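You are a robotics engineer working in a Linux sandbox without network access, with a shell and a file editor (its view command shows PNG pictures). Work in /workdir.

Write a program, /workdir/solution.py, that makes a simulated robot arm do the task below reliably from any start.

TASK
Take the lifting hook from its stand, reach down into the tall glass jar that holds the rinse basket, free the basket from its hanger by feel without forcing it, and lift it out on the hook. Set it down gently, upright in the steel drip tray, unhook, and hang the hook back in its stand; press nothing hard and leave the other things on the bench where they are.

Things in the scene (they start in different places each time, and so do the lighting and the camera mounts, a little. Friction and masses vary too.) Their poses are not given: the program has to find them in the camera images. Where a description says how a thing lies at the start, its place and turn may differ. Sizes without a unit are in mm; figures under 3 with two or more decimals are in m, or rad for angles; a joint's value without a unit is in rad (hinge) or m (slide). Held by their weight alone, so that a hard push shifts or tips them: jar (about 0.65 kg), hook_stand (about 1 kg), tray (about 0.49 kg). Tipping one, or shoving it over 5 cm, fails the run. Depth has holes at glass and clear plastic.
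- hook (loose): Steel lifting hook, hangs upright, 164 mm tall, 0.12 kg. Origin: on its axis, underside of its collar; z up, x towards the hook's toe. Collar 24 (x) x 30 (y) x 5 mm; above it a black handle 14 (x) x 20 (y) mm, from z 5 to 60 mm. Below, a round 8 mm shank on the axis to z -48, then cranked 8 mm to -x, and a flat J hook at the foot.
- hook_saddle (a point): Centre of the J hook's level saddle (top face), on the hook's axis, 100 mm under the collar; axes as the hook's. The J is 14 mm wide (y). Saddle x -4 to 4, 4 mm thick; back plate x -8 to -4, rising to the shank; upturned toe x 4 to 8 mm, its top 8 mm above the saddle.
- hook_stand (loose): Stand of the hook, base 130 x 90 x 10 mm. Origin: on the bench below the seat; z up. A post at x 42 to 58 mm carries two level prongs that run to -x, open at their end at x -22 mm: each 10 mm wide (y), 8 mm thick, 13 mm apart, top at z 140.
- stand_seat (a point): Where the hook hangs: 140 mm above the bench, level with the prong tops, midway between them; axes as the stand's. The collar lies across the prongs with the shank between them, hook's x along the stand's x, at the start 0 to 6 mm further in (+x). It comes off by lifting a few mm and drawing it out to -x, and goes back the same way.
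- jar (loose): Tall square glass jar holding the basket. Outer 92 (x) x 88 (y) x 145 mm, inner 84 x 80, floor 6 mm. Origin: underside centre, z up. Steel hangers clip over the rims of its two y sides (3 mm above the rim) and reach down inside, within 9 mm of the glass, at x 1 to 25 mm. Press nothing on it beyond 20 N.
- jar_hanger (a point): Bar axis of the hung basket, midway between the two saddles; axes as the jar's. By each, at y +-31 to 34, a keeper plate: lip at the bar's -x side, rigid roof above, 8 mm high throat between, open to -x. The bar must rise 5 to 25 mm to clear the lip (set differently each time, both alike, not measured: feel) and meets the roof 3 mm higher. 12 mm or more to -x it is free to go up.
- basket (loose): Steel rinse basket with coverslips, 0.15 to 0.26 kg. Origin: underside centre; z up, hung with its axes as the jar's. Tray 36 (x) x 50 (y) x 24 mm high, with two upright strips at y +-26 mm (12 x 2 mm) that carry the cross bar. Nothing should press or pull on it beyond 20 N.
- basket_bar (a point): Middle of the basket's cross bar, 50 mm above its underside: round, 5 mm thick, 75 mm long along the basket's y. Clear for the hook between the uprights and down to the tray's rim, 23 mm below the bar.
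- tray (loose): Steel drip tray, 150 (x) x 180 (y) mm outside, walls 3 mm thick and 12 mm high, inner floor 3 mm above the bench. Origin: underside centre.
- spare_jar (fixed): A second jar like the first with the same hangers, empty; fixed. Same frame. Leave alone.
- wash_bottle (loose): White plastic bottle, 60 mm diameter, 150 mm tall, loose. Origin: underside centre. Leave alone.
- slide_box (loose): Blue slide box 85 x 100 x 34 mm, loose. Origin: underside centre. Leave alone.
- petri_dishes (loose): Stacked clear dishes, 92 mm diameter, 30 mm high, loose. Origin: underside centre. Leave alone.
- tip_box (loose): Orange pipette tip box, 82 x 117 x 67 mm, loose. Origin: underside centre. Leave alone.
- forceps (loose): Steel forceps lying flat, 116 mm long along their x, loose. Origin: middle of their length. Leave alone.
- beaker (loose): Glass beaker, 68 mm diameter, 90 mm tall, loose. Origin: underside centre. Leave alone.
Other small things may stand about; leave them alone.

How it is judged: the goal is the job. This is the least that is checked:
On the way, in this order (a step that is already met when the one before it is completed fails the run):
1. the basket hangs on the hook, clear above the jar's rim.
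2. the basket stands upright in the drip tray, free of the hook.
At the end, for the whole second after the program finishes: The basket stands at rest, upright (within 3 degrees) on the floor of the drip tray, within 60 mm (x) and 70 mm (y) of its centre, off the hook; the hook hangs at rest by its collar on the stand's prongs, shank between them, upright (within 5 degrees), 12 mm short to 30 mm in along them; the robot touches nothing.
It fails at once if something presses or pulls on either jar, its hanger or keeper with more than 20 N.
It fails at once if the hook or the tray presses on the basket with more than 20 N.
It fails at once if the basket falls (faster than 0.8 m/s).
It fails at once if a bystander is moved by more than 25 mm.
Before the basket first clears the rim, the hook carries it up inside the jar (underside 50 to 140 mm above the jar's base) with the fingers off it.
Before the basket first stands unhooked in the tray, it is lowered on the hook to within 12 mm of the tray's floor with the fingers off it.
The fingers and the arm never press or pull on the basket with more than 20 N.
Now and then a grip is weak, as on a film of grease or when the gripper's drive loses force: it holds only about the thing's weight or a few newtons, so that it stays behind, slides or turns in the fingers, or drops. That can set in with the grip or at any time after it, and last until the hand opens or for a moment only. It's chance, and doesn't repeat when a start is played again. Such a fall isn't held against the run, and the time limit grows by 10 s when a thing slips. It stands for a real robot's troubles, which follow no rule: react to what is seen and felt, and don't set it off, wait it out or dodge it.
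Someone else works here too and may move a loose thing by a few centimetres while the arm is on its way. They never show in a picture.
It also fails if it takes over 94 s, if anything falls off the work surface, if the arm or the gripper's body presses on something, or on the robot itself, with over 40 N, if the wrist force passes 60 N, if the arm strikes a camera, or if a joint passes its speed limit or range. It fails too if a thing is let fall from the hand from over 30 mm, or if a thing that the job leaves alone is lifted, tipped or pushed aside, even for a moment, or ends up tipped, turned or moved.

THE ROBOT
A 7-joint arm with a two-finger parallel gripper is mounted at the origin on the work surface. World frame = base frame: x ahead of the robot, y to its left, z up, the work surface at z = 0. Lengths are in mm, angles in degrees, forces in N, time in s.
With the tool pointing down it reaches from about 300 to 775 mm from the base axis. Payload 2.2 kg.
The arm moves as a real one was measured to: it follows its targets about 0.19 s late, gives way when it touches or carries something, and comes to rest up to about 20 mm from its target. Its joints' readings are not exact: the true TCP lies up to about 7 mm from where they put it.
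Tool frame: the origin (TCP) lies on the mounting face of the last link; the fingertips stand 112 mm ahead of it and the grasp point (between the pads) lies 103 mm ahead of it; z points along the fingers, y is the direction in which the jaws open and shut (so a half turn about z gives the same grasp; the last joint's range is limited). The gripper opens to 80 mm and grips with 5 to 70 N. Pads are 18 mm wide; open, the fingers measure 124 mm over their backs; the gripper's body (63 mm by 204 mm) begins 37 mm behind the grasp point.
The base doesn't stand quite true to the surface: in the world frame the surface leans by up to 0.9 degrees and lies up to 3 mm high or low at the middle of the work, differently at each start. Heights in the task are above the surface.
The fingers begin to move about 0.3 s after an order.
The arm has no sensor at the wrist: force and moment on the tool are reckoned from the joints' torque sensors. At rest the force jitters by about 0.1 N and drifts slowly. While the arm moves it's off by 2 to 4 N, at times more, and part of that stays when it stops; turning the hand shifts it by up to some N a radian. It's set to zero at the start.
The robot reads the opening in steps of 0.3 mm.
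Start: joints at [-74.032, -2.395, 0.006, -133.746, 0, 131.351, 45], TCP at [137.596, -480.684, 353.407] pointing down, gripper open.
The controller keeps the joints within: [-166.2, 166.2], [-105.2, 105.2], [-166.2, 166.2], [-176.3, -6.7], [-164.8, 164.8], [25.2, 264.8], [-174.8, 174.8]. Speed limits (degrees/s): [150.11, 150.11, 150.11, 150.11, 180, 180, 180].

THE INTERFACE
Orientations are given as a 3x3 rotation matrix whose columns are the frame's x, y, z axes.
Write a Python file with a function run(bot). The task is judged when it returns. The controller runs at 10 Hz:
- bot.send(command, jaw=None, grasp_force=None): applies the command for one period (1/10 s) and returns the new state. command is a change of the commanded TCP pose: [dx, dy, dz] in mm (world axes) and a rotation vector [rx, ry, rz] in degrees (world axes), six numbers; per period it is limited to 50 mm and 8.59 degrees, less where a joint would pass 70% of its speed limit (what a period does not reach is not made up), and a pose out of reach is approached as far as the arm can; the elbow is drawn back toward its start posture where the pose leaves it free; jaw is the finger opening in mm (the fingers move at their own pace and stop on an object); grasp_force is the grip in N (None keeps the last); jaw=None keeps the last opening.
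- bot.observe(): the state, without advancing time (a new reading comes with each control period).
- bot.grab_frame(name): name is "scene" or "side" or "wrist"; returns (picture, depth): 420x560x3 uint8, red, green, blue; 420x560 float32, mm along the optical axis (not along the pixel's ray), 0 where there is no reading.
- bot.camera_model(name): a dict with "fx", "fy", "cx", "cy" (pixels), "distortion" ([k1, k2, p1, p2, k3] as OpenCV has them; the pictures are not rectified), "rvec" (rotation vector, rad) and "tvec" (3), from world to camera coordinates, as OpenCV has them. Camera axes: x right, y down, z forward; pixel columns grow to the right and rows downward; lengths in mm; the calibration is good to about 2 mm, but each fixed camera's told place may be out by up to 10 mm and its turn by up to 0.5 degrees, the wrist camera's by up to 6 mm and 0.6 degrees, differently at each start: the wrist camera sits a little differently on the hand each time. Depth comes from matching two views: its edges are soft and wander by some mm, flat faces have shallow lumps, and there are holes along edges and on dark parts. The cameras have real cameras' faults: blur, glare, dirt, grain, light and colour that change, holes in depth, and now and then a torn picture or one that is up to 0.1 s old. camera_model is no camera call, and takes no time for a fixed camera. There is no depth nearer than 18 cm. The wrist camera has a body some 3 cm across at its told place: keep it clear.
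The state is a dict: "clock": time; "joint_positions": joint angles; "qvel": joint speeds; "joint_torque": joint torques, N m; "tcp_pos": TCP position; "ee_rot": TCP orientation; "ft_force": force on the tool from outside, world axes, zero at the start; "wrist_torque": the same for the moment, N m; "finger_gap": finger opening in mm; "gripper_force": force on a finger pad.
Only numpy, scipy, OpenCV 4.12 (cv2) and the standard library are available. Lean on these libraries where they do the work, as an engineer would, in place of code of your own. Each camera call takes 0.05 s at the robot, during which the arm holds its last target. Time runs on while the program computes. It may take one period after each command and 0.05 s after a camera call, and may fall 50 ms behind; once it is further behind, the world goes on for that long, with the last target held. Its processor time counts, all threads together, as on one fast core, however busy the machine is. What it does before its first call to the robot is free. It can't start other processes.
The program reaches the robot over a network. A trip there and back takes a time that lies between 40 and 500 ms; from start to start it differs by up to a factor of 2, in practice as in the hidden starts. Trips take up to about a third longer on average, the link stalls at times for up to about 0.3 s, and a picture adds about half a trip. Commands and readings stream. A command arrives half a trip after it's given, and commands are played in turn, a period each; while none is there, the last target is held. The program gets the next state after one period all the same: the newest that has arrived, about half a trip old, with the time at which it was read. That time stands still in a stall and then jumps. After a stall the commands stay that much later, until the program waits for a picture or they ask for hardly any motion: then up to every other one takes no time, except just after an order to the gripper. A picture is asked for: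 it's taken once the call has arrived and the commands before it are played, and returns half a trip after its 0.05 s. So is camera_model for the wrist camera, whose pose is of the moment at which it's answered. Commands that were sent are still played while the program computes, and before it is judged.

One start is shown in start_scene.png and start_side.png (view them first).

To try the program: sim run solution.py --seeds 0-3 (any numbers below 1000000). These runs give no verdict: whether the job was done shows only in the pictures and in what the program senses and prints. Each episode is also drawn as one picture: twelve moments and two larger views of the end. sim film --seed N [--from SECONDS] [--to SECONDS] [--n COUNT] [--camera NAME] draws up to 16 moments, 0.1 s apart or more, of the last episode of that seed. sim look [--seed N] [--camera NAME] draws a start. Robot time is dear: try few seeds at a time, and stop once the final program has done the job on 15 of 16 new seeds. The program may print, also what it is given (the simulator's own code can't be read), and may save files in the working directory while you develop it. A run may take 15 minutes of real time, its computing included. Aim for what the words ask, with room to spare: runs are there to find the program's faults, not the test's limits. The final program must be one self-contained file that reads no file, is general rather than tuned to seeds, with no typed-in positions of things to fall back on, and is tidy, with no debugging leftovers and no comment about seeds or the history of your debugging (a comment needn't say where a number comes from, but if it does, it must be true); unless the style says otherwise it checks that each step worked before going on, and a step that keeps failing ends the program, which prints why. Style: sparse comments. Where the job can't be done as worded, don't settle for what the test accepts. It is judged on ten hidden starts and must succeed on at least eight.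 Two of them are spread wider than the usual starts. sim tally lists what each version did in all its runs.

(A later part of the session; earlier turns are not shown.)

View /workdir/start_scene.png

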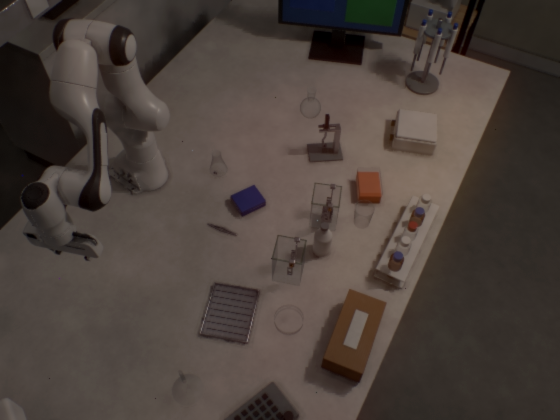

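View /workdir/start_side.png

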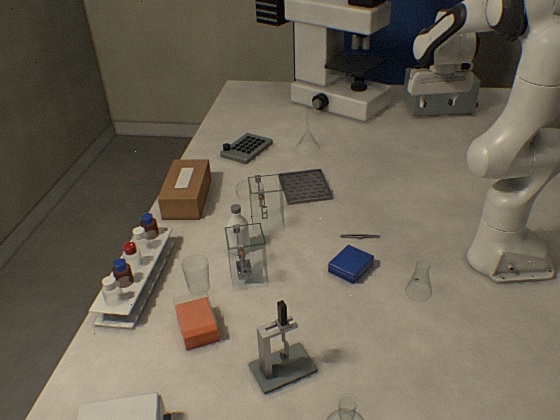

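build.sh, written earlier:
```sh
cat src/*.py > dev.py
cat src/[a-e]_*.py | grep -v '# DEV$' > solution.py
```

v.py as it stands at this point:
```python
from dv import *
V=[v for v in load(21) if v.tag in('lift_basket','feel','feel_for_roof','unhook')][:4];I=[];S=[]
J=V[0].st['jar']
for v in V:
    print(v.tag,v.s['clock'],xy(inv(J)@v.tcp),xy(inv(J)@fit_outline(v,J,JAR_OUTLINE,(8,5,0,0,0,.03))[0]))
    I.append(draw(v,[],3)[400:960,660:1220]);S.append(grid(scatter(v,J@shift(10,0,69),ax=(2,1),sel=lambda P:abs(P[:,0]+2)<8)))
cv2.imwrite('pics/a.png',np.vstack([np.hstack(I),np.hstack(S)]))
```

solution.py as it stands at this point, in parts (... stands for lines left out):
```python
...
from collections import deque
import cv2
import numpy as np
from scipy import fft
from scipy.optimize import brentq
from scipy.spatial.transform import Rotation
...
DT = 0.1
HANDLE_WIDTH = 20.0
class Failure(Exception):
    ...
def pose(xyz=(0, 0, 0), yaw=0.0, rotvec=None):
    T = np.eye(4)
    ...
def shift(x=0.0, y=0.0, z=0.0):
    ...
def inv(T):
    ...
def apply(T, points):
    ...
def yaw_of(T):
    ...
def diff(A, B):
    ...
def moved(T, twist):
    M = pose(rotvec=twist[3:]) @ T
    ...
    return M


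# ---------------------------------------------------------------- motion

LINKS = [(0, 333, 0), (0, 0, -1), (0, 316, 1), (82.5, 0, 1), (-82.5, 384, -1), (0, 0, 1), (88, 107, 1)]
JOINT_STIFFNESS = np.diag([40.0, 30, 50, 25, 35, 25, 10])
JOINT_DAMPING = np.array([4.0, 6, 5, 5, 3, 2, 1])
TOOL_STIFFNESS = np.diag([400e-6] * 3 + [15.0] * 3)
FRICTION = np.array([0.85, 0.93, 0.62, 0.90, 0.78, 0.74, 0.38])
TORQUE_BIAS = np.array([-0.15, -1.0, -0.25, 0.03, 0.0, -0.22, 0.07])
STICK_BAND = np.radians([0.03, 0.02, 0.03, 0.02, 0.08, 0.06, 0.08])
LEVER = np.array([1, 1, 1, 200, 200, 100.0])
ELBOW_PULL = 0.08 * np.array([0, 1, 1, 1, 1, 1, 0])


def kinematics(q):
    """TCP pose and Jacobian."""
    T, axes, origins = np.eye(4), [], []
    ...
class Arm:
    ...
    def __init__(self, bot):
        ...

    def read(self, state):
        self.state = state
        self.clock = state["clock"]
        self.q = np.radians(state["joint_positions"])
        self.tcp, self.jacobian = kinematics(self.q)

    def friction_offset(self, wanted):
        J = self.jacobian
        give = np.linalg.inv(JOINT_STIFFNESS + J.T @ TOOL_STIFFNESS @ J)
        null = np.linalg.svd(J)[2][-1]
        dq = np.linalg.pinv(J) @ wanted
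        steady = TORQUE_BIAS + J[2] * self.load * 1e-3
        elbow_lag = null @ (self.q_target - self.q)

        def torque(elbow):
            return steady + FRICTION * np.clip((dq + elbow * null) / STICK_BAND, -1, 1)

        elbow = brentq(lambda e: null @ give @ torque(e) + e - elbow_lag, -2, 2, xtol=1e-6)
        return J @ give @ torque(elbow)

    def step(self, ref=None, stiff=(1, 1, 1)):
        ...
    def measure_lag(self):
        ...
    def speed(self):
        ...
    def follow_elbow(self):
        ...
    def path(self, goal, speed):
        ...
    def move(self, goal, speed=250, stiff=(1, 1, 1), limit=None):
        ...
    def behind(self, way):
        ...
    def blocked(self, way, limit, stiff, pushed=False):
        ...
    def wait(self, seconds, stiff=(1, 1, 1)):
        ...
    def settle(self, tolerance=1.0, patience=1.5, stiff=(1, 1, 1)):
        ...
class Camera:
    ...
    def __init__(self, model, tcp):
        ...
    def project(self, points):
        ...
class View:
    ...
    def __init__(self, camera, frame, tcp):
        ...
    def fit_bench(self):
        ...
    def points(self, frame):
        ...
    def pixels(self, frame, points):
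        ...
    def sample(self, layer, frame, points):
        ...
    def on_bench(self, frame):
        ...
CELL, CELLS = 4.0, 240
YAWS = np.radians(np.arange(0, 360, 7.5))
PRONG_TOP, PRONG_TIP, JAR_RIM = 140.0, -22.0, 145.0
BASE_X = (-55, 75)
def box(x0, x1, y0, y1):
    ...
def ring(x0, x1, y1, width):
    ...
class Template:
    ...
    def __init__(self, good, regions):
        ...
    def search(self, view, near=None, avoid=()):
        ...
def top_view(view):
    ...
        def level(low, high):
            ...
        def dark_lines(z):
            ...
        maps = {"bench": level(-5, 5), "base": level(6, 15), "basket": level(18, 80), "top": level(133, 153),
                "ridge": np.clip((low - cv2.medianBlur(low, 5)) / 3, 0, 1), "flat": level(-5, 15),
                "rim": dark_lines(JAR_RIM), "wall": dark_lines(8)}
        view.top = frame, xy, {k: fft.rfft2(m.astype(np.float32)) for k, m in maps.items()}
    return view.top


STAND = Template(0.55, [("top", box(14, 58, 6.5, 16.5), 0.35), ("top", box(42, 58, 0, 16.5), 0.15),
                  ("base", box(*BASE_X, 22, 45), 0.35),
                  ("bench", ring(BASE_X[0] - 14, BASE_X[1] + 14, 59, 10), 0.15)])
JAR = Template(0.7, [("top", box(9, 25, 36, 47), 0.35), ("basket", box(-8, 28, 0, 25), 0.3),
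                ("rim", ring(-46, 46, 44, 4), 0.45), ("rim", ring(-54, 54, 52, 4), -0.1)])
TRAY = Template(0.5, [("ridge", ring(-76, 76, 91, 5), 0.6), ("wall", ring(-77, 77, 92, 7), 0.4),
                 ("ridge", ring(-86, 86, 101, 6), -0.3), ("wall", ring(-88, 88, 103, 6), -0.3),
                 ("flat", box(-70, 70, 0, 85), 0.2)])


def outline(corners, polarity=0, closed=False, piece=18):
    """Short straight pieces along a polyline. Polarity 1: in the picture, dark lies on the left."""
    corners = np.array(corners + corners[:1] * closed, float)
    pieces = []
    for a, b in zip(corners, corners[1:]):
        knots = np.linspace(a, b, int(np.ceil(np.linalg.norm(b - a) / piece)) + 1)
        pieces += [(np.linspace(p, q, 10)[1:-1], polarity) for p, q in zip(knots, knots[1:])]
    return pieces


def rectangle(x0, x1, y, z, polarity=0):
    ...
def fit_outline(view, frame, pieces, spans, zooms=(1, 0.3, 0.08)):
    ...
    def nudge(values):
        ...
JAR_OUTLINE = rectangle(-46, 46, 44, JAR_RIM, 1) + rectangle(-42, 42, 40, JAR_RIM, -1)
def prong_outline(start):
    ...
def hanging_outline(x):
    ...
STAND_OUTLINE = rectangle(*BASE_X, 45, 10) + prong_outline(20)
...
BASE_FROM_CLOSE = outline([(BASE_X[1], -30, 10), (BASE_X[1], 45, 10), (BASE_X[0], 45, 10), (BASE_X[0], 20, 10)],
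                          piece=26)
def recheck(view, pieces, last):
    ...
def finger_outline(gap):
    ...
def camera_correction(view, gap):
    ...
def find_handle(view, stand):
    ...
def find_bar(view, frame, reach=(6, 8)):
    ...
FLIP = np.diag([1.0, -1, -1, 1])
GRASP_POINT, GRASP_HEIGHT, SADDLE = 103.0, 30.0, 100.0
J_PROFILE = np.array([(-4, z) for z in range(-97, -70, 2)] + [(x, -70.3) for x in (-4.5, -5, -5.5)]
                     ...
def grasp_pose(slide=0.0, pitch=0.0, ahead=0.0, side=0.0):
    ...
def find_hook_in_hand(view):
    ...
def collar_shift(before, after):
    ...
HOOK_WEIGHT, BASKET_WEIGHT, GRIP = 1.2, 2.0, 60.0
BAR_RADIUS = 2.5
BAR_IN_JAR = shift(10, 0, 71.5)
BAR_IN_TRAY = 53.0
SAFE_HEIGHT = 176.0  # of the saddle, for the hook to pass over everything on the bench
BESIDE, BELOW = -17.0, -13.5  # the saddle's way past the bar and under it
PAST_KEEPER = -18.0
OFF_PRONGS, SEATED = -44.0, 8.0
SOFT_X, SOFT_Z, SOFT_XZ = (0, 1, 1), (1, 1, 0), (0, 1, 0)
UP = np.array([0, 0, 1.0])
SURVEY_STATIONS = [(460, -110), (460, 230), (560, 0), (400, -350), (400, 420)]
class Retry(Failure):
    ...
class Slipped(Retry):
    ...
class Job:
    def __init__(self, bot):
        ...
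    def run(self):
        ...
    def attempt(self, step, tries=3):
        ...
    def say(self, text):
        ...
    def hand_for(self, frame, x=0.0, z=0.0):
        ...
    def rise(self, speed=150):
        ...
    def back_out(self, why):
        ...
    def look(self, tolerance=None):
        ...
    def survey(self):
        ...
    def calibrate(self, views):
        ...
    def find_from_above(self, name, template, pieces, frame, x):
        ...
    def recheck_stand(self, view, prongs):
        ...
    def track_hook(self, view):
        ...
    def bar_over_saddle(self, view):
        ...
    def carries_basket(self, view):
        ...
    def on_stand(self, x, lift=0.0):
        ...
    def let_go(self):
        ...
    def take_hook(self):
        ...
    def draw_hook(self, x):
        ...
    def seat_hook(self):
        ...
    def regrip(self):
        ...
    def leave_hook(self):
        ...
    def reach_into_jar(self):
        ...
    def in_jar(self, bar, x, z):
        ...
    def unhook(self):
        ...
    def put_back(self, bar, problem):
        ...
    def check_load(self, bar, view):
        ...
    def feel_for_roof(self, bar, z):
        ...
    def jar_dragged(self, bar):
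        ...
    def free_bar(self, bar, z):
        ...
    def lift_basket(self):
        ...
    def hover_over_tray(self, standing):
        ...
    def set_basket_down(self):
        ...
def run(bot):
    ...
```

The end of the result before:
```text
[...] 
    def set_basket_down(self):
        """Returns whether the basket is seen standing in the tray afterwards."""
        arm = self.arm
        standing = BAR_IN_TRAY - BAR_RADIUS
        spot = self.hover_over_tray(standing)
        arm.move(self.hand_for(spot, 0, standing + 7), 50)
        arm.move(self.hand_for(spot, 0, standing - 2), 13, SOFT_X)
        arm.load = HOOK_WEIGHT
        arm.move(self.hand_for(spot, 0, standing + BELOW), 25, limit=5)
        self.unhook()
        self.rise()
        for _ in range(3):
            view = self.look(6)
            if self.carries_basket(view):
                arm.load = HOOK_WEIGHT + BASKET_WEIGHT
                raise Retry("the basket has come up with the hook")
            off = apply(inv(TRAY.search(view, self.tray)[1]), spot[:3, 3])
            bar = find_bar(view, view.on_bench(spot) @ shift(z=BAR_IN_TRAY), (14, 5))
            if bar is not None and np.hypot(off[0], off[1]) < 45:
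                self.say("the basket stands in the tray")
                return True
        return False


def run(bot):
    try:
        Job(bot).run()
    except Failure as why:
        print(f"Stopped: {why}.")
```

```bash
cd /workdir; python3 - <<'E'
s=open('src/b_arm.py').read()
s=s.replace("JOINT_DAMPING = np.array([4.0, 6, 5, 5, 3, 2, 1])\n","").replace("LEVER = np.array([1, 1, 1, 200, 200, 100.0])","LEVER = np.array([1, 1, 1, 200, 200, 100.0])  # weighs turns against shifts")
s=s.replace('''    def friction_offset(self, wanted):
''','''    def friction_offset(self, wanted):
        """Offset of the target that just breaks each joint loose in the direction it has to go."""
''')
open('src/b_arm.py','w').write(s)
s=open('src/d_find.py').read()
a=s.index("STAND = Template");b=s.index("def outline(")
s=s[:a]+'''STAND = Template(good=0.55, regions=[
    ("top", box(14, 58, 6.5, 16.5), 0.35), ("top", box(42, 58, 0, 16.5), 0.15),
    ("base", box(*BASE_X, 22, 45), 0.35), ("bench", ring(BASE_X[0] - 14, BASE_X[1] + 14, 59, 10), 0.15)])
JAR = Template(good=0.7, regions=[
    ("top", box(9, 25, 36, 47), 0.35), ("basket", box(-8, 28, 0, 25), 0.3),
    ("rim", ring(-46, 46, 44, 4), 0.45), ("rim", ring(-54, 54, 52, 4), -0.1)])
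TRAY = Template(good=0.5, regions=[
    ("ridge", ring(-76, 76, 91, 5), 0.6), ("ridge", ring(-86, 86, 101, 6), -0.3),
    ("wall", ring(-77, 77, 92, 7), 0.4), ("wall", ring(-88, 88, 103, 6), -0.3), ("flat", box(-70, 70, 0, 85), 0.2)])


'''+s[b:]
open('src/d_find.py','w').write(s)
E
sh build.sh; sed -n 366,560p solution.py; sim run solution.py --seeds 100-107 | grep -v drawn
```

```text
JAR = Template(good=0.7, regions=[
    ("top", box(9, 25, 36, 47), 0.35), ("basket", box(-8, 28, 0, 25), 0.3),
    ("rim", ring(-46, 46, 44, 4), 0.45), ("rim", ring(-54, 54, 52, 4), -0.1)])
TRAY = Template(good=0.5, regions=[
    ("ridge", ring(-76, 76, 91, 5), 0.6), ("ridge", ring(-86, 86, 101, 6), -0.3),
    ("wall", ring(-77, 77, 92, 7), 0.4), ("wall", ring(-88, 88, 103, 6), -0.3), ("flat", box(-70, 70, 0, 85), 0.2)])


def outline(corners, polarity=0, closed=False, piece=18):
    """Short straight pieces along a polyline. Polarity 1: in the picture, dark lies on the left."""
    corners = np.array(corners + corners[:1] * closed, float)
    pieces = []
    for a, b in zip(corners, corners[1:]):
        knots = np.linspace(a, b, int(np.ceil(np.linalg.norm(b - a) / piece)) + 1)
        pieces += [(np.linspace(p, q, 10)[1:-1], polarity) for p, q in zip(knots, knots[1:])]
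    return pieces


def rectangle(x0, x1, y, z, polarity=0):
    return outline([(x0, -y, z), (x1, -y, z), (x1, y, z), (x0, y, z)], polarity, closed=True)


def fit_outline(view, frame, pieces, spans, zooms=(1, 0.3, 0.08)):
    """Slide a model so that its outline lies on the picture's edges.

    `spans` gives the range of each free coordinate (x, y, z, rx, ry, rz in the model's frame).
    Returns the pose and a quality from 0 to 1, which needs support from edges in both directions.
    """
    points = np.array([p for p, _ in pieces])
    polarity = np.array([s for _, s in pieces])[:, None]
    free = np.nonzero(spans)[0]

    def nudge(values):
        twist = np.zeros(6)
        twist[free] = values
        return pose(twist[:3], rotvec=twist[3:])

    for span in np.outer(zooms, np.array(spans)[free]):
        pixels = view.pixels(frame, points)
        along = pixels[:, -1] - pixels[:, 0]
        normal = along[:, ::-1] * (-1, 1) / np.linalg.norm(along, axis=1, keepdims=True)
        rates = np.array([((view.pixels(frame @ nudge(d), points) - pixels).mean(1) * normal).sum(1)
                          for d in np.diag(span)])
        reach = np.ceil(np.abs(rates).sum(0).max()) + 3
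        offsets = np.arange(-reach, reach + 0.1, 0.25)
        lines = pixels[:, :, None] + normal[:, None, None] * offsets[:, None]
        lines = lines.reshape(-1, len(offsets), 2).astype(np.float32)
        values = cv2.remap(view.shade, lines, None, cv2.INTER_CUBIC, borderMode=cv2.BORDER_REPLICATE)
        rise = 4 * np.gradient(values.reshape(*points.shape[:2], len(offsets), 3).mean(1), axis=1)
        edge = np.where(polarity == 0, np.abs(rise).mean(-1), np.maximum(polarity * rise.mean(-1), 0))
        strength = edge / (edge + 0.08)
        steps = np.linspace(-1, 1, 21)
        grid = np.stack(np.meshgrid(*[steps] * len(free)), -1).reshape(-1, len(free))
        index = np.rint((grid @ rates + reach) * 4).astype(int)
        totals = np.sqrt((strength[np.arange(len(pieces)), index] @ (normal ** 2 / (normal ** 2).sum(0))).prod(1))
        frame = frame @ nudge(grid[totals.argmax()] * span)
    return frame, totals.max()


JAR_OUTLINE = rectangle(-46, 46, 44, JAR_RIM, 1) + rectangle(-42, 42, 40, JAR_RIM, -1)


def prong_outline(start):
    """The top of post and prongs, from x = start on; their tips too if they are included."""
    pieces = []
    for x, y in ((58, 16.5), (42, 6.5)):
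        pieces += outline([(start, -y, PRONG_TOP), (x, -y, PRONG_TOP)])
        pieces += outline([(start, y, PRONG_TOP), (x, y, PRONG_TOP)])
        pieces += outline([(x, -y, PRONG_TOP), (x, y, PRONG_TOP)], piece=7)
    if start == PRONG_TIP:
        for y in (-16.5, 6.5):
            pieces += outline([(start, y, PRONG_TOP), (start, y + 10, PRONG_TOP)], piece=5)
    return pieces


def hanging_outline(x):
    """The prongs with the hook on them at x: also the front edges of its collar and handle."""
    return (prong_outline(x + 18) + outline([(x + 12, -11, PRONG_TOP + 5), (x + 12, 11, PRONG_TOP + 5)], piece=8)
            + outline([(x + 7, -7, PRONG_TOP + 5), (x + 7, 7, PRONG_TOP + 5)], 1, piece=5))


STAND_OUTLINE = rectangle(*BASE_X, 45, 10) + prong_outline(20)
# What the prongs leave to be seen of the base when the camera is just over them.
BASE_FROM_CLOSE = outline([(BASE_X[1], -30, 10), (BASE_X[1], 45, 10), (BASE_X[0], 45, 10), (BASE_X[0], 20, 10)],
                          piece=26)


def recheck(view, pieces, last):
    """Exact pose of a thing seen from close by; None if it is no longer where it was."""
    last = view.on_bench(last)
    frame, quality = fit_outline(view, last, pieces, (7, 8, 0, 0, 0, 0.03))
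    rivals = [fit_outline(view, frame @ shift(x, y), pieces, (6, 6, 0, 0, 0, 0), zooms=(1,))
              for x in range(-36, 37, 12) for y in range(-36, 37, 12) if x or y]
    rivals = [fit_outline(view, rival, pieces, (5, 5, 0, 0, 0, 0.15), zooms=(1, 0.3))
              for rival, _ in sorted(rivals, key=lambda fit: -fit[1])[:3]]
    for rival, rival_quality in rivals:
        if rival_quality > quality and np.linalg.norm(diff(rival, last)[:2]) < 10:
            frame, quality = rival, rival_quality
    elsewhere = [q for rival, q in rivals if np.linalg.norm(diff(rival, frame)[:2]) > 5]
    return frame if quality > max(elsewhere + [0.17]) / 1.1 else None


def finger_outline(gap):
    """Round the black tips of both fingers."""
    g = gap / 2
    strokes = [[(8.3, g + 9, 112), (8.3, g + 1, 112)], [(7, g, 112), (3, g, 112)],
               [(-1, g - 0.7, 111), (-6, g - 0.7, 110)], [(-8.4, g + 0.4, 99), (-8.4, g + 0.4, 95)],
               [(-8.4, g + 1, 94.3), (-8.4, g + 7, 94.3)],
               [(-7, g + 8.2, 94.3), (7, g + 8.2, 94.3)], [(8.3, g + 9.8, 96), (8.3, g + 9.8, 111)]]
    strokes += [[(x, -y, z) for x, y, z in stroke[::-1]] for stroke in strokes]
    return [piece for stroke in strokes for piece in outline(stroke, 1)]


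def camera_correction(view, gap):
    """Shift of the camera on the hand that puts the open fingers where they are seen."""
    pieces = finger_outline(gap)
    hand, _ = fit_outline(view, view.tcp, pieces, (7, 7, 6, 0, 0, 0))
    hand, quality = fit_outline(view, hand, pieces, (1.5, 1.5, 2.5, 0, 0, 0))
    return (inv(hand) @ view.tcp)[:3, 3], quality


def find_handle(view, stand):
    """Place of the hanging hook along the prongs, from its handle's front face; None if absent."""
    x, y, z = view.points(stand).T
    handle = (np.abs(x - 12) < 35) & (np.abs(y) < 8) & (z > 152) & (z < 204)
    face = handle & (z < 192)
    if face.sum() > 30:
        return np.median(x[face]) - 7
    return np.median(x[handle]) if handle.sum() > 30 else None


def find_bar(view, frame, reach=(6, 8)):
    """x and z of the basket bar's axis in a frame that lies about on it; None if absent."""
    x, y, z = view.points(frame).T
    near = (np.abs(x) < reach[0]) & (np.abs(np.abs(y) - 16) < 7) & (np.abs(z - 2.5) < reach[1])
    if near.sum() < 25:
        return None
    crest = near & (np.abs(z - np.percentile(z[near], 75)) < 1.2)
    if crest.sum() < 15:
        return None
    return np.array([np.mean(x[crest]), np.mean(z[crest]) - 2.1])


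FLIP = np.diag([1.0, -1, -1, 1])
GRASP_POINT, GRASP_HEIGHT, SADDLE = 103.0, 30.0, 100.0
J_PROFILE = np.array([(-4, z) for z in range(-97, -70, 2)] + [(x, -70.3) for x in (-4.5, -5, -5.5)]
                     + [(x, -92) for x in (5, 5.5, 6, 6.5, 7, 7.5)] + [(x, -100) for x in (-2, -1, 0)])


def grasp_pose(slide=0.0, pitch=0.0, ahead=0.0, side=0.0):
    """The TCP in the hook's frame."""
    return pose((-ahead, -side, GRASP_HEIGHT + slide), rotvec=(0, -pitch, 0)) @ shift(z=GRASP_POINT) @ FLIP


def find_hook_in_hand(view):
    """Slide, pitch and side offset of the hook between the pads, from the J's profile; None if unseen."""
    points = view.points(view.tcp @ shift(z=GRASP_POINT) @ FLIP)
    x, y, z = points[(np.abs(points[:, 1]) < 11) & (points[:, 2] > -190)].T
    middle = np.abs(y) < 6
    density = np.histogram2d(x[middle], z[middle], (320, 240), ((-80, 80), (-190, -70)))[0]
    density = cv2.GaussianBlur(density.astype(np.float32), (0, 0), 1.5)
    density /= density + 1
    best = np.zeros(2)
    for slides, pitches in ((np.arange(-14, 36), np.arange(-0.4, 0.4, 0.008)),
                            (np.arange(-1, 1, 0.1), np.arange(-0.008, 0.008, 0.001))):
        slide, pitch = (g.reshape(-1, 1) for g in np.meshgrid(slides + best[0], pitches + best[1]))
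        px, pz = J_PROFILE[:, 0], J_PROFILE[:, 1] - GRASP_HEIGHT - slide
        rows = (px * np.cos(pitch) + pz * np.sin(pitch) + 80) * 2 - 0.5
        columns = (pz * np.cos(pitch) - px * np.sin(pitch) + 190) * 2 - 0.5
        scores = cv2.remap(density, np.float32(columns), np.float32(rows), cv2.INTER_LINEAR).mean(1)
        best = np.r_[slide[scores.argmax()], pitch[scores.argmax()]]
    x, y, z = view.points(view.tcp @ inv(grasp_pose(*best))).T
    plate = (np.abs(x + 4) < 2) & (np.abs(y) < 11) & (np.abs(z + 80) < 10)
    if scores.max() < 0.3 or plate.sum() < 30:
        return None
    left, right = np.percentile(y[plate], (3, 97))
    # The depth picture's shadow trims the plate's -y edge, so its +y edge is the one to go by.
    return (*best, right - 7 if 11.5 < right - left < 14 else None)


def collar_shift(before, after):
    """How many pixels the collar has moved against the fingers between two pictures."""
    hook = before.tcp @ inv(grasp_pose())
    corners = before.pixels(hook, [(12, 12, 0), (7, -10, 15)])
    (u0, v0), (u1, v1) = np.sort(corners, axis=0).astype(int)
    patch = before.shade[v0 - 3:v1, u0:u1]
    match = cv2.matchTemplate(after.shade[v0 - 18:v1 + 15, u0 - 3:u1 + 3], patch, cv2.TM_CCOEFF_NORMED)
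    return abs(cv2.minMaxLoc(match)[3][1] - 15)


# ---------------------------------------------------------------- the job

HOOK_WEIGHT, BASKET_WEIGHT, GRIP = 1.2, 2.0, 60.0
BAR_RADIUS = 2.5
BAR_IN_JAR = shift(10, 0, 71.5)
seed 100: ran (54.84 s, 1.33 s of it while the program computed)
  peaks (forces smoothed over 0.04 s; joint_speed as a share of its limit): {'wrist_N': 6.08, 'joint_speed': 0.28}
  printed:
     14.3 s  holding the hook
     26.4 s  felt the roof 12.5 mm up
     30.8 s  the basket is out of the jar
     41.0 s  the basket stands in the tray
     53.5 s  the hook hangs on its stand, 7 mm in
     53.5 s  done
seed 101: ran (57.38 s, 1.35 s of it while the program computed)
  peaks (forces smoothed over 0.04 s; joint_speed as a share of its limit): {'wrist_N': 5.86, 'joint_speed': 0.24}
  printed:
     15.1 s  holding the hook
     28.2 s  felt the roof 13.0 mm up
     33.0 s  the basket is out of the jar
     42.5 s  the basket stands in the tray
     56.0 s  the hook hangs on its stand, 8 mm in
     56.0 s  done
seed 102: ran (55.54 s, 1.34 s of it while the program computed)
  peaks (forces smoothed over 0.04 s; joint_speed as a share of its limit): {'wrist_N': 5.2, 'joint_speed': 0.3}; upsets: ['tray was moved 26 mm at 34.3 s']
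  printed:
     14.0 s  holding the hook
     25.5 s  felt the roof 13.3 mm up
     30.0 s  the basket is out of the jar
     41.4 s  the basket stands in the tray
     54.2 s  the hook hangs on its stand, 9 mm in
     54.2 s  done
seed 103: ran (61.08 s, 1.4 s of it while the program computed)
  peaks (forces smoothed over 0.04 s; joint_speed as a share of its limit): {'wrist_N': 5.9, 'joint_speed': 0.27}; upsets: ['tray was moved 18 mm at 38.1 s']
  printed:
     14.9 s  holding the hook
     30.0 s  felt the roof 17.2 mm up
     34.4 s  the basket is out of the jar
     46.4 s  the basket stands in the tray
     59.7 s  the hook hangs on its stand, 7 mm in
     59.7 s  done
seed 104: ran (56.43 s, 1.38 s of it while the program computed)
  peaks (forces smoothed over 0.04 s; joint_speed as a share of its limit): {'wrist_N': 5.85, 'joint_speed': 0.4}
  printed:
     14.1 s  holding the hook
     27.9 s  felt the roof 24.8 mm up
     32.1 s  the basket is out of the jar
     42.7 s  the basket stands in the tray
     55.0 s  the hook hangs on its stand, 7 mm in
     55.0 s  done
seed 105: ran (57.98 s, 1.44 s of it while the program computed)
  peaks (forces smoothed over 0.04 s; joint_speed as a share of its limit): {'wrist_N': 5.98, 'joint_speed': 0.35}; upsets: ['tray was moved 29 mm at 37.3 s']
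  printed:
     14.8 s  holding the hook
     27.7 s  felt the roof 13.8 mm up
     32.0 s  the basket is out of the jar
     43.8 s  the basket stands in the tray
     56.6 s  the hook hangs on its stand, 8 mm in
     56.6 s  done
seed 106: ran (56.73 s, 1.28 s of it while the program computed)
  peaks (forces smoothed over 0.04 s; joint_speed as a share of its limit): {'wrist_N': 6.06, 'joint_speed': 0.3}
  printed:
     14.3 s  holding the hook
     27.2 s  felt the roof 9.9 mm up
     31.7 s  the basket is out of the jar
     41.5 s  the basket stands in the tray
     55.4 s  the hook hangs on its stand, 9 mm in
     55.4 s  done
seed 107: ran (55.58 s, 1.4 s of it while the program computed)
  peaks (forces smoothed over 0.04 s; joint_speed as a share of its limit): {'wrist_N': 5.48, 'joint_speed': 0.27}
  printed:
     14.1 s  holding the hook
     26.9 s  felt the roof 24.7 mm up
     31.2 s  the basket is out of the jar
     41.5 s  the basket stands in the tray
     54.2 s  the hook hangs on its stand, 8 mm in
     54.2 s  done
8 run
```

```bash
cd /workdir; sim run solution.py --seeds 108-115 | grep -v -e drawn -e printed -e holding -e 'out of the jar'; ls -t pics | head -17 | tr '\n' ' '; sim tally | tail -4
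```

```text
seed 108: ran (59.41 s, 1.44 s of it while the program computed)
  peaks (forces smoothed over 0.04 s; joint_speed as a share of its limit): {'wrist_N': 6.38, 'joint_speed': 0.35}; upsets: ['tray was moved 27 mm at 37.2 s']
     28.2 s  felt the roof 20.9 mm up
     44.6 s  the basket stands in the tray
     58.0 s  the hook hangs on its stand, 8 mm in
     58.0 s  done
seed 109: ran (58.58 s, 1.26 s of it while the program computed)
  peaks (forces smoothed over 0.04 s; joint_speed as a share of its limit): {'wrist_N': 6.24, 'joint_speed': 0.25}
     30.4 s  felt the roof 28.6 mm up
     44.1 s  the basket stands in the tray
     57.2 s  the hook hangs on its stand, 8 mm in
     57.2 s  done
seed 110: ran (56.08 s, 1.18 s of it while the program computed)
  peaks (forces smoothed over 0.04 s; joint_speed as a share of its limit): {'wrist_N': 6.53, 'joint_speed': 0.25}
     27.9 s  felt the roof 17.5 mm up
     41.9 s  the basket stands in the tray
     54.7 s  the hook hangs on its stand, 8 mm in
     54.7 s  done
seed 111: ran (56.28 s, 1.24 s of it while the program computed)
  peaks (forces smoothed over 0.04 s; joint_speed as a share of its limit): {'wrist_N': 5.23, 'joint_speed': 0.29}
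     26.2 s  felt the roof 12.3 mm up
     40.6 s  the basket stands in the tray
     54.9 s  the hook hangs on its stand, 8 mm in
     54.9 s  done
seed 112: ran (58.63 s, 1.26 s of it while the program computed)
  peaks (forces smoothed over 0.04 s; joint_speed as a share of its limit): {'wrist_N': 6.23, 'joint_speed': 0.3}
     27.5 s  felt the roof 22.7 mm up
     42.5 s  the basket stands in the tray
     57.2 s  the hook hangs on its stand, 7 mm in
     57.2 s  done
seed 113: ran (59.15 s, 1.24 s of it while the program computed)
  peaks (forces smoothed over 0.04 s; joint_speed as a share of its limit): {'wrist_N': 6.5, 'joint_speed': 0.25}
     28.2 s  felt the roof 23.2 mm up
     43.1 s  the basket stands in the tray
     57.8 s  the hook hangs on its stand, 5 mm in
     57.8 s  done
seed 114: ran (53.34 s, 1.32 s of it while the program computed)
  peaks (forces smoothed over 0.04 s; joint_speed as a share of its limit): {'wrist_N': 5.31, 'joint_speed': 0.27}
     24.8 s  felt the roof 10.6 mm up
     39.1 s  the basket stands in the tray
     51.9 s  the hook hangs on its stand, 7 mm in
     51.9 s  done
seed 115: ran (55.04 s, 1.28 s of it while the program computed)
  peaks (forces smoothed over 0.04 s; joint_speed as a share of its limit): {'wrist_N': 6.19, 'joint_speed': 0.24}
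     27.4 s  felt the roof 17.2 mm up
     40.9 s  the basket stands in the tray
     53.6 s  the hook hangs on its stand, 8 mm in
     53.6 s  done
8 run
film_54_115.png film_54_114.png film_54_113.png film_54_112.png film_54_111.png film_54_110.png film_54_109.png film_54_108.png film_46_107.png film_46_106.png film_46_105.png film_46_104.png film_46_103.png film_46_102.png film_46_101.png film_46_100.png film_35_4.png version 15, dev.py: 2 runs, on seeds 15-16; peak wrist force 6 N, highest fall 1 mm, largest shift of a thing to be left alone 0 mm
version 16, fault2.py: 1 runs, on seeds 7; peak wrist force 6 N, highest fall 1 mm, largest shift of a thing to be left alone 0 mm
version 17, fault.py: 1 runs, on seeds 4; peak wrist force 7 N, highest fall 1 mm, largest shift of a thing to be left alone 0 mm
version 18, solution.py as it stands: 16 runs, on seeds 100-115; peak wrist force 6 N, highest fall 1 mm, largest shift of a thing to be left alone 0 mm
```

```bash
cd /workdir; python3 -c "
import cv2,numpy as np,glob
F=sorted(glob.glob('pics/film_46_1*.png')+glob.glob('pics/film_54_1*.png'))
I=[]
for f in F:
    im=cv2.imread(f)[675+130:675+440,600+110:600+500].astype(float);im=np.clip(im*225/np.percentile(im,97),0,255).astype('u1');im=cv2.resize(im,None,fx=1.25,fy=1.25);cv2.putText(im,f[-7:-4],(4,16),0,.6,(0,0,255));I.append(im)
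cv2.imwrite('pics/a.png',np.vstack([np.hstack(I[i:i+4]) for i in range(0,16,4)]))"; sim film --seed 108 --from 24 --to 45 --n 16 --camera wrist; sim tally; grep -n -i -e dev -e seed -e DBG -e 'open(' solution.py
```

View /workdir/pics/a.png

```text
picture: /workdir/pics/part_1_108.png
versions 1-6: 16 runs
version 7, dev.py: 8 runs, on seeds 5-12; peak wrist force 7 N, highest fall 2 mm, largest shift of a thing to be left alone 0 mm
version 8, dev.py: 4 runs, on seeds 6,12-14; peak wrist force 7 N, highest fall 1 mm, largest shift of a thing to be left alone 0 mm
version 9, fault.py: 1 runs, on seeds 4; peak wrist force 4 N, highest fall 0 mm, largest shift of a thing to be left alone 0 mm
version 10, fault.py: 1 runs, on seeds 4; peak wrist force 4 N, highest fall 33 mm, largest shift of a thing to be left alone 0 mm
version 11, fault2.py: 1 runs, on seeds 7; peak wrist force 11 N, highest fall 0 mm, largest shift of a thing to be left alone 0 mm
version 12, fault.py: 1 runs, on seeds 4; peak wrist force 11 N, highest fall 0 mm, largest shift of a thing to be left alone 0 mm
version 13, fault.py: 1 runs, on seeds 4; peak wrist force 10 N, highest fall 0 mm, largest shift of a thing to be left alone 0 mm
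version 14, fault2.py: 1 runs, on seeds 7; peak wrist force 6 N, highest fall 1 mm, largest shift of a thing to be left alone 0 mm
version 15, dev.py: 2 runs, on seeds 15-16; peak wrist force 6 N, highest fall 1 mm, largest shift of a thing to be left alone 0 mm
version 16, fault2.py: 1 runs, on seeds 7; peak wrist force 6 N, highest fall 1 mm, largest shift of a thing to be left alone 0 mm
version 17, fault.py: 1 runs, on seeds 4; peak wrist force 7 N, highest fall 1 mm, largest shift of a thing to be left alone 0 mm
version 18, solution.py as it stands: 16 runs, on seeds 100-115; peak wrist force 6 N, highest fall 1 mm, largest shift of a thing to be left alone 0 mm
```

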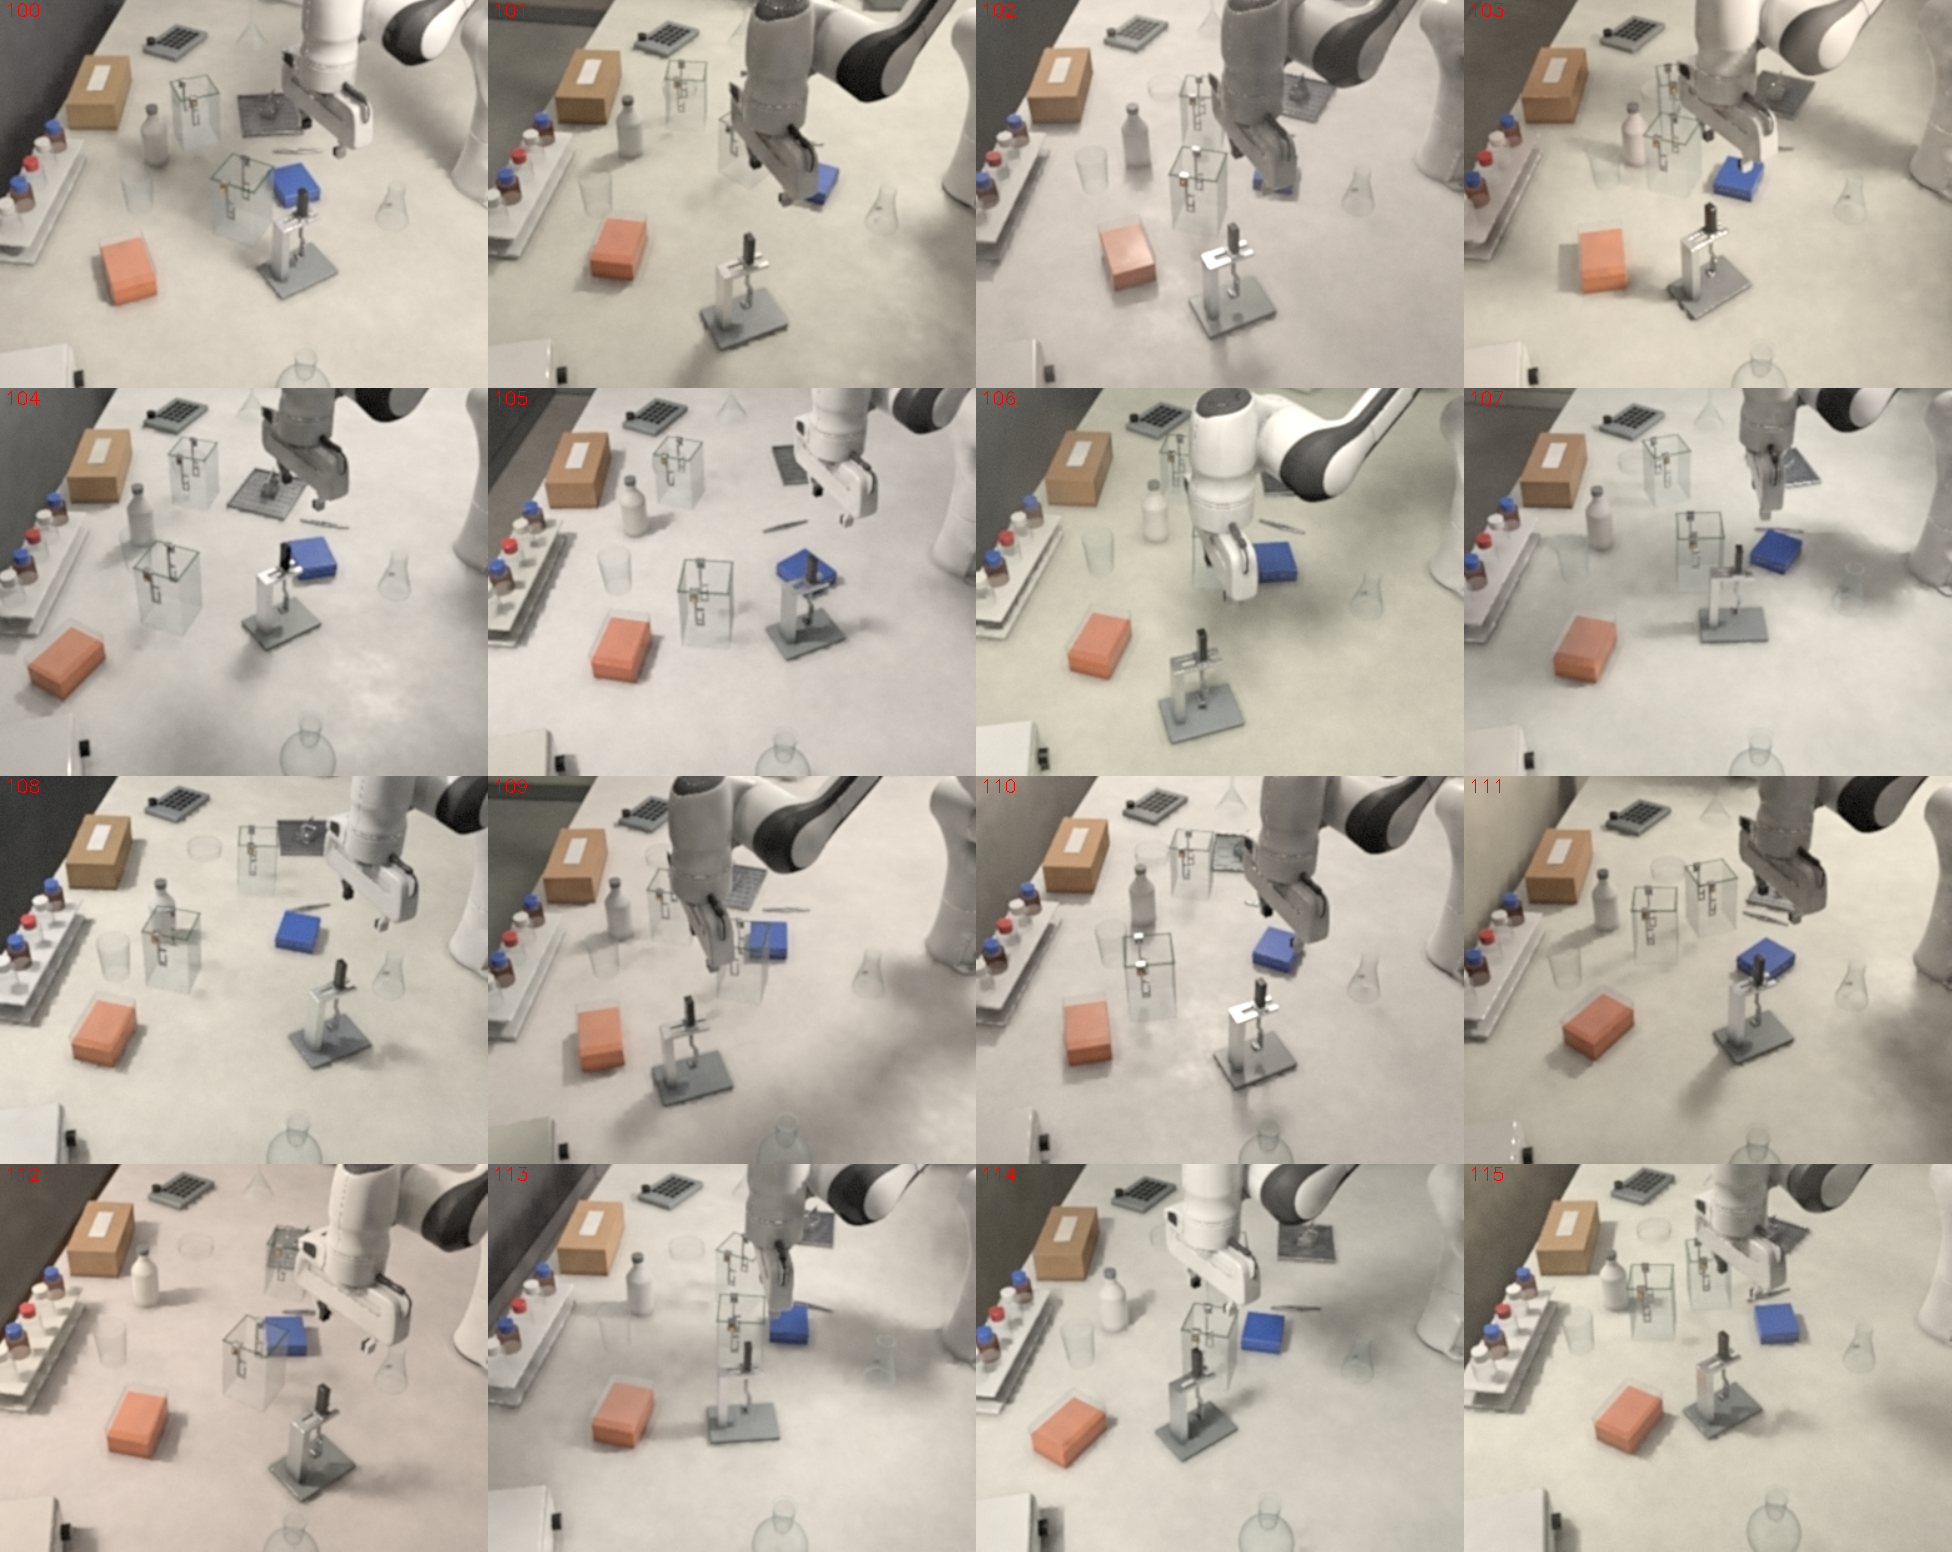

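```bash
cd /workdir; python3 -c "
import cv2,numpy as np,glob
F=sorted(glob.glob('pics/film_46_1*.png')+glob.glob('pics/film_54_1*.png'))
I=[]
for f in F:
    im=cv2.imread(f)[450+110:450+200,900+75:900+175].astype(float);im=np.clip(im*225/np.percentile(im,97),0,255).astype('u1');im=cv2.resize(im,None,fx=3,fy=3,interpolation=cv2.INTER_CUBIC);cv2.putText(im,f[-7:-4],(4,16),0,.6,(0,0,255));I.append(im)
cv2.imwrite('pics/a.png',np.vstack([np.hstack(I[i:i+4]) for i in range(0,16,4)]))"
```

View /workdir/pics/a.png

View /workdir/pics/part_1_108.png

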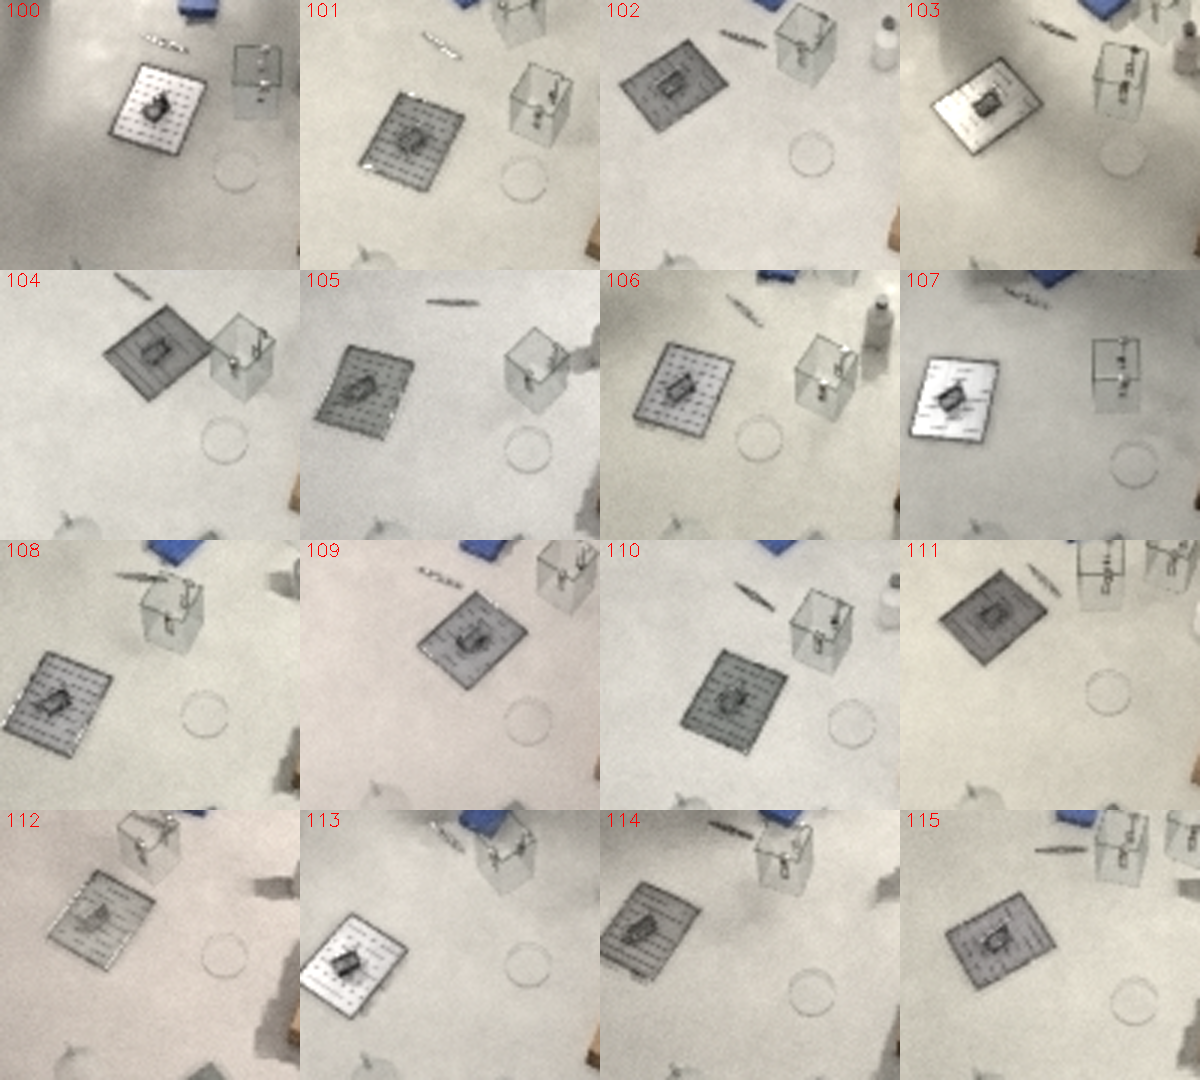

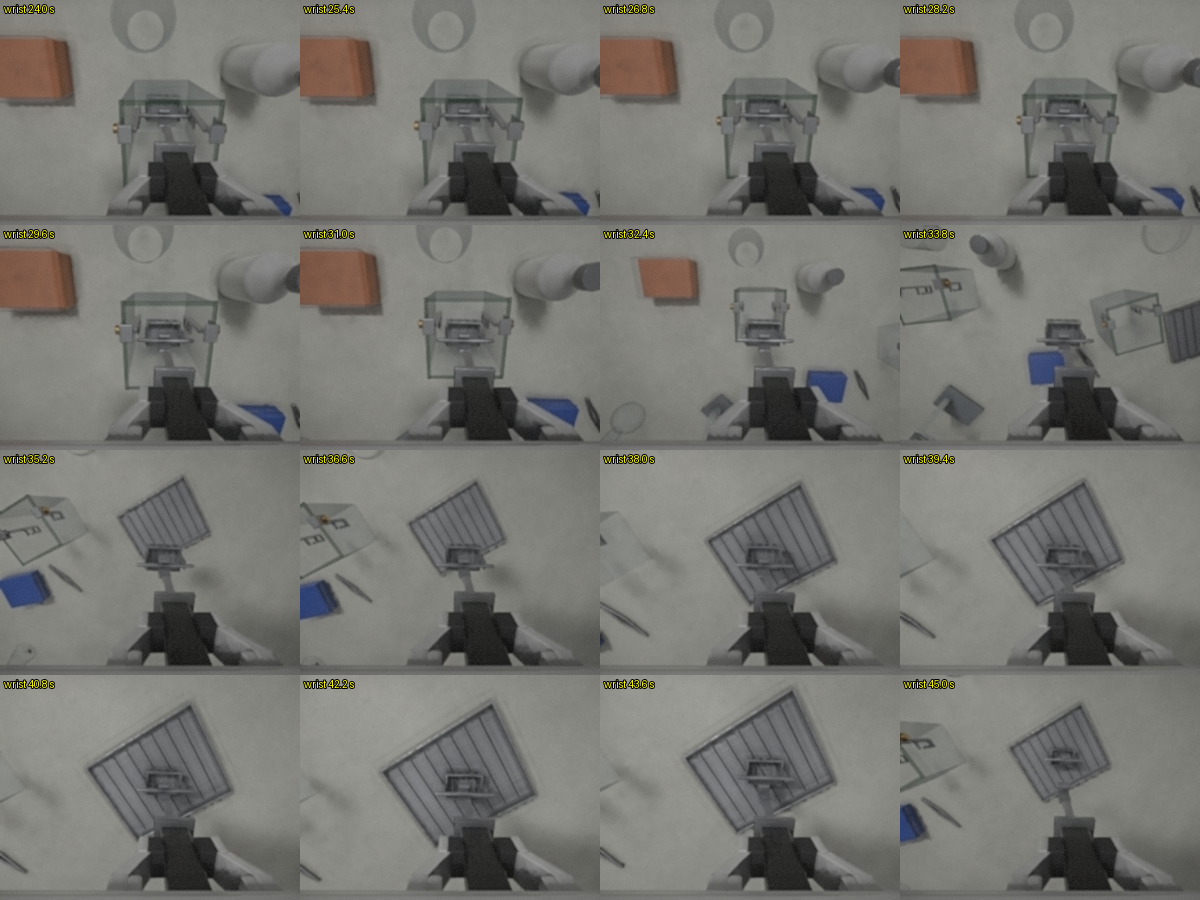

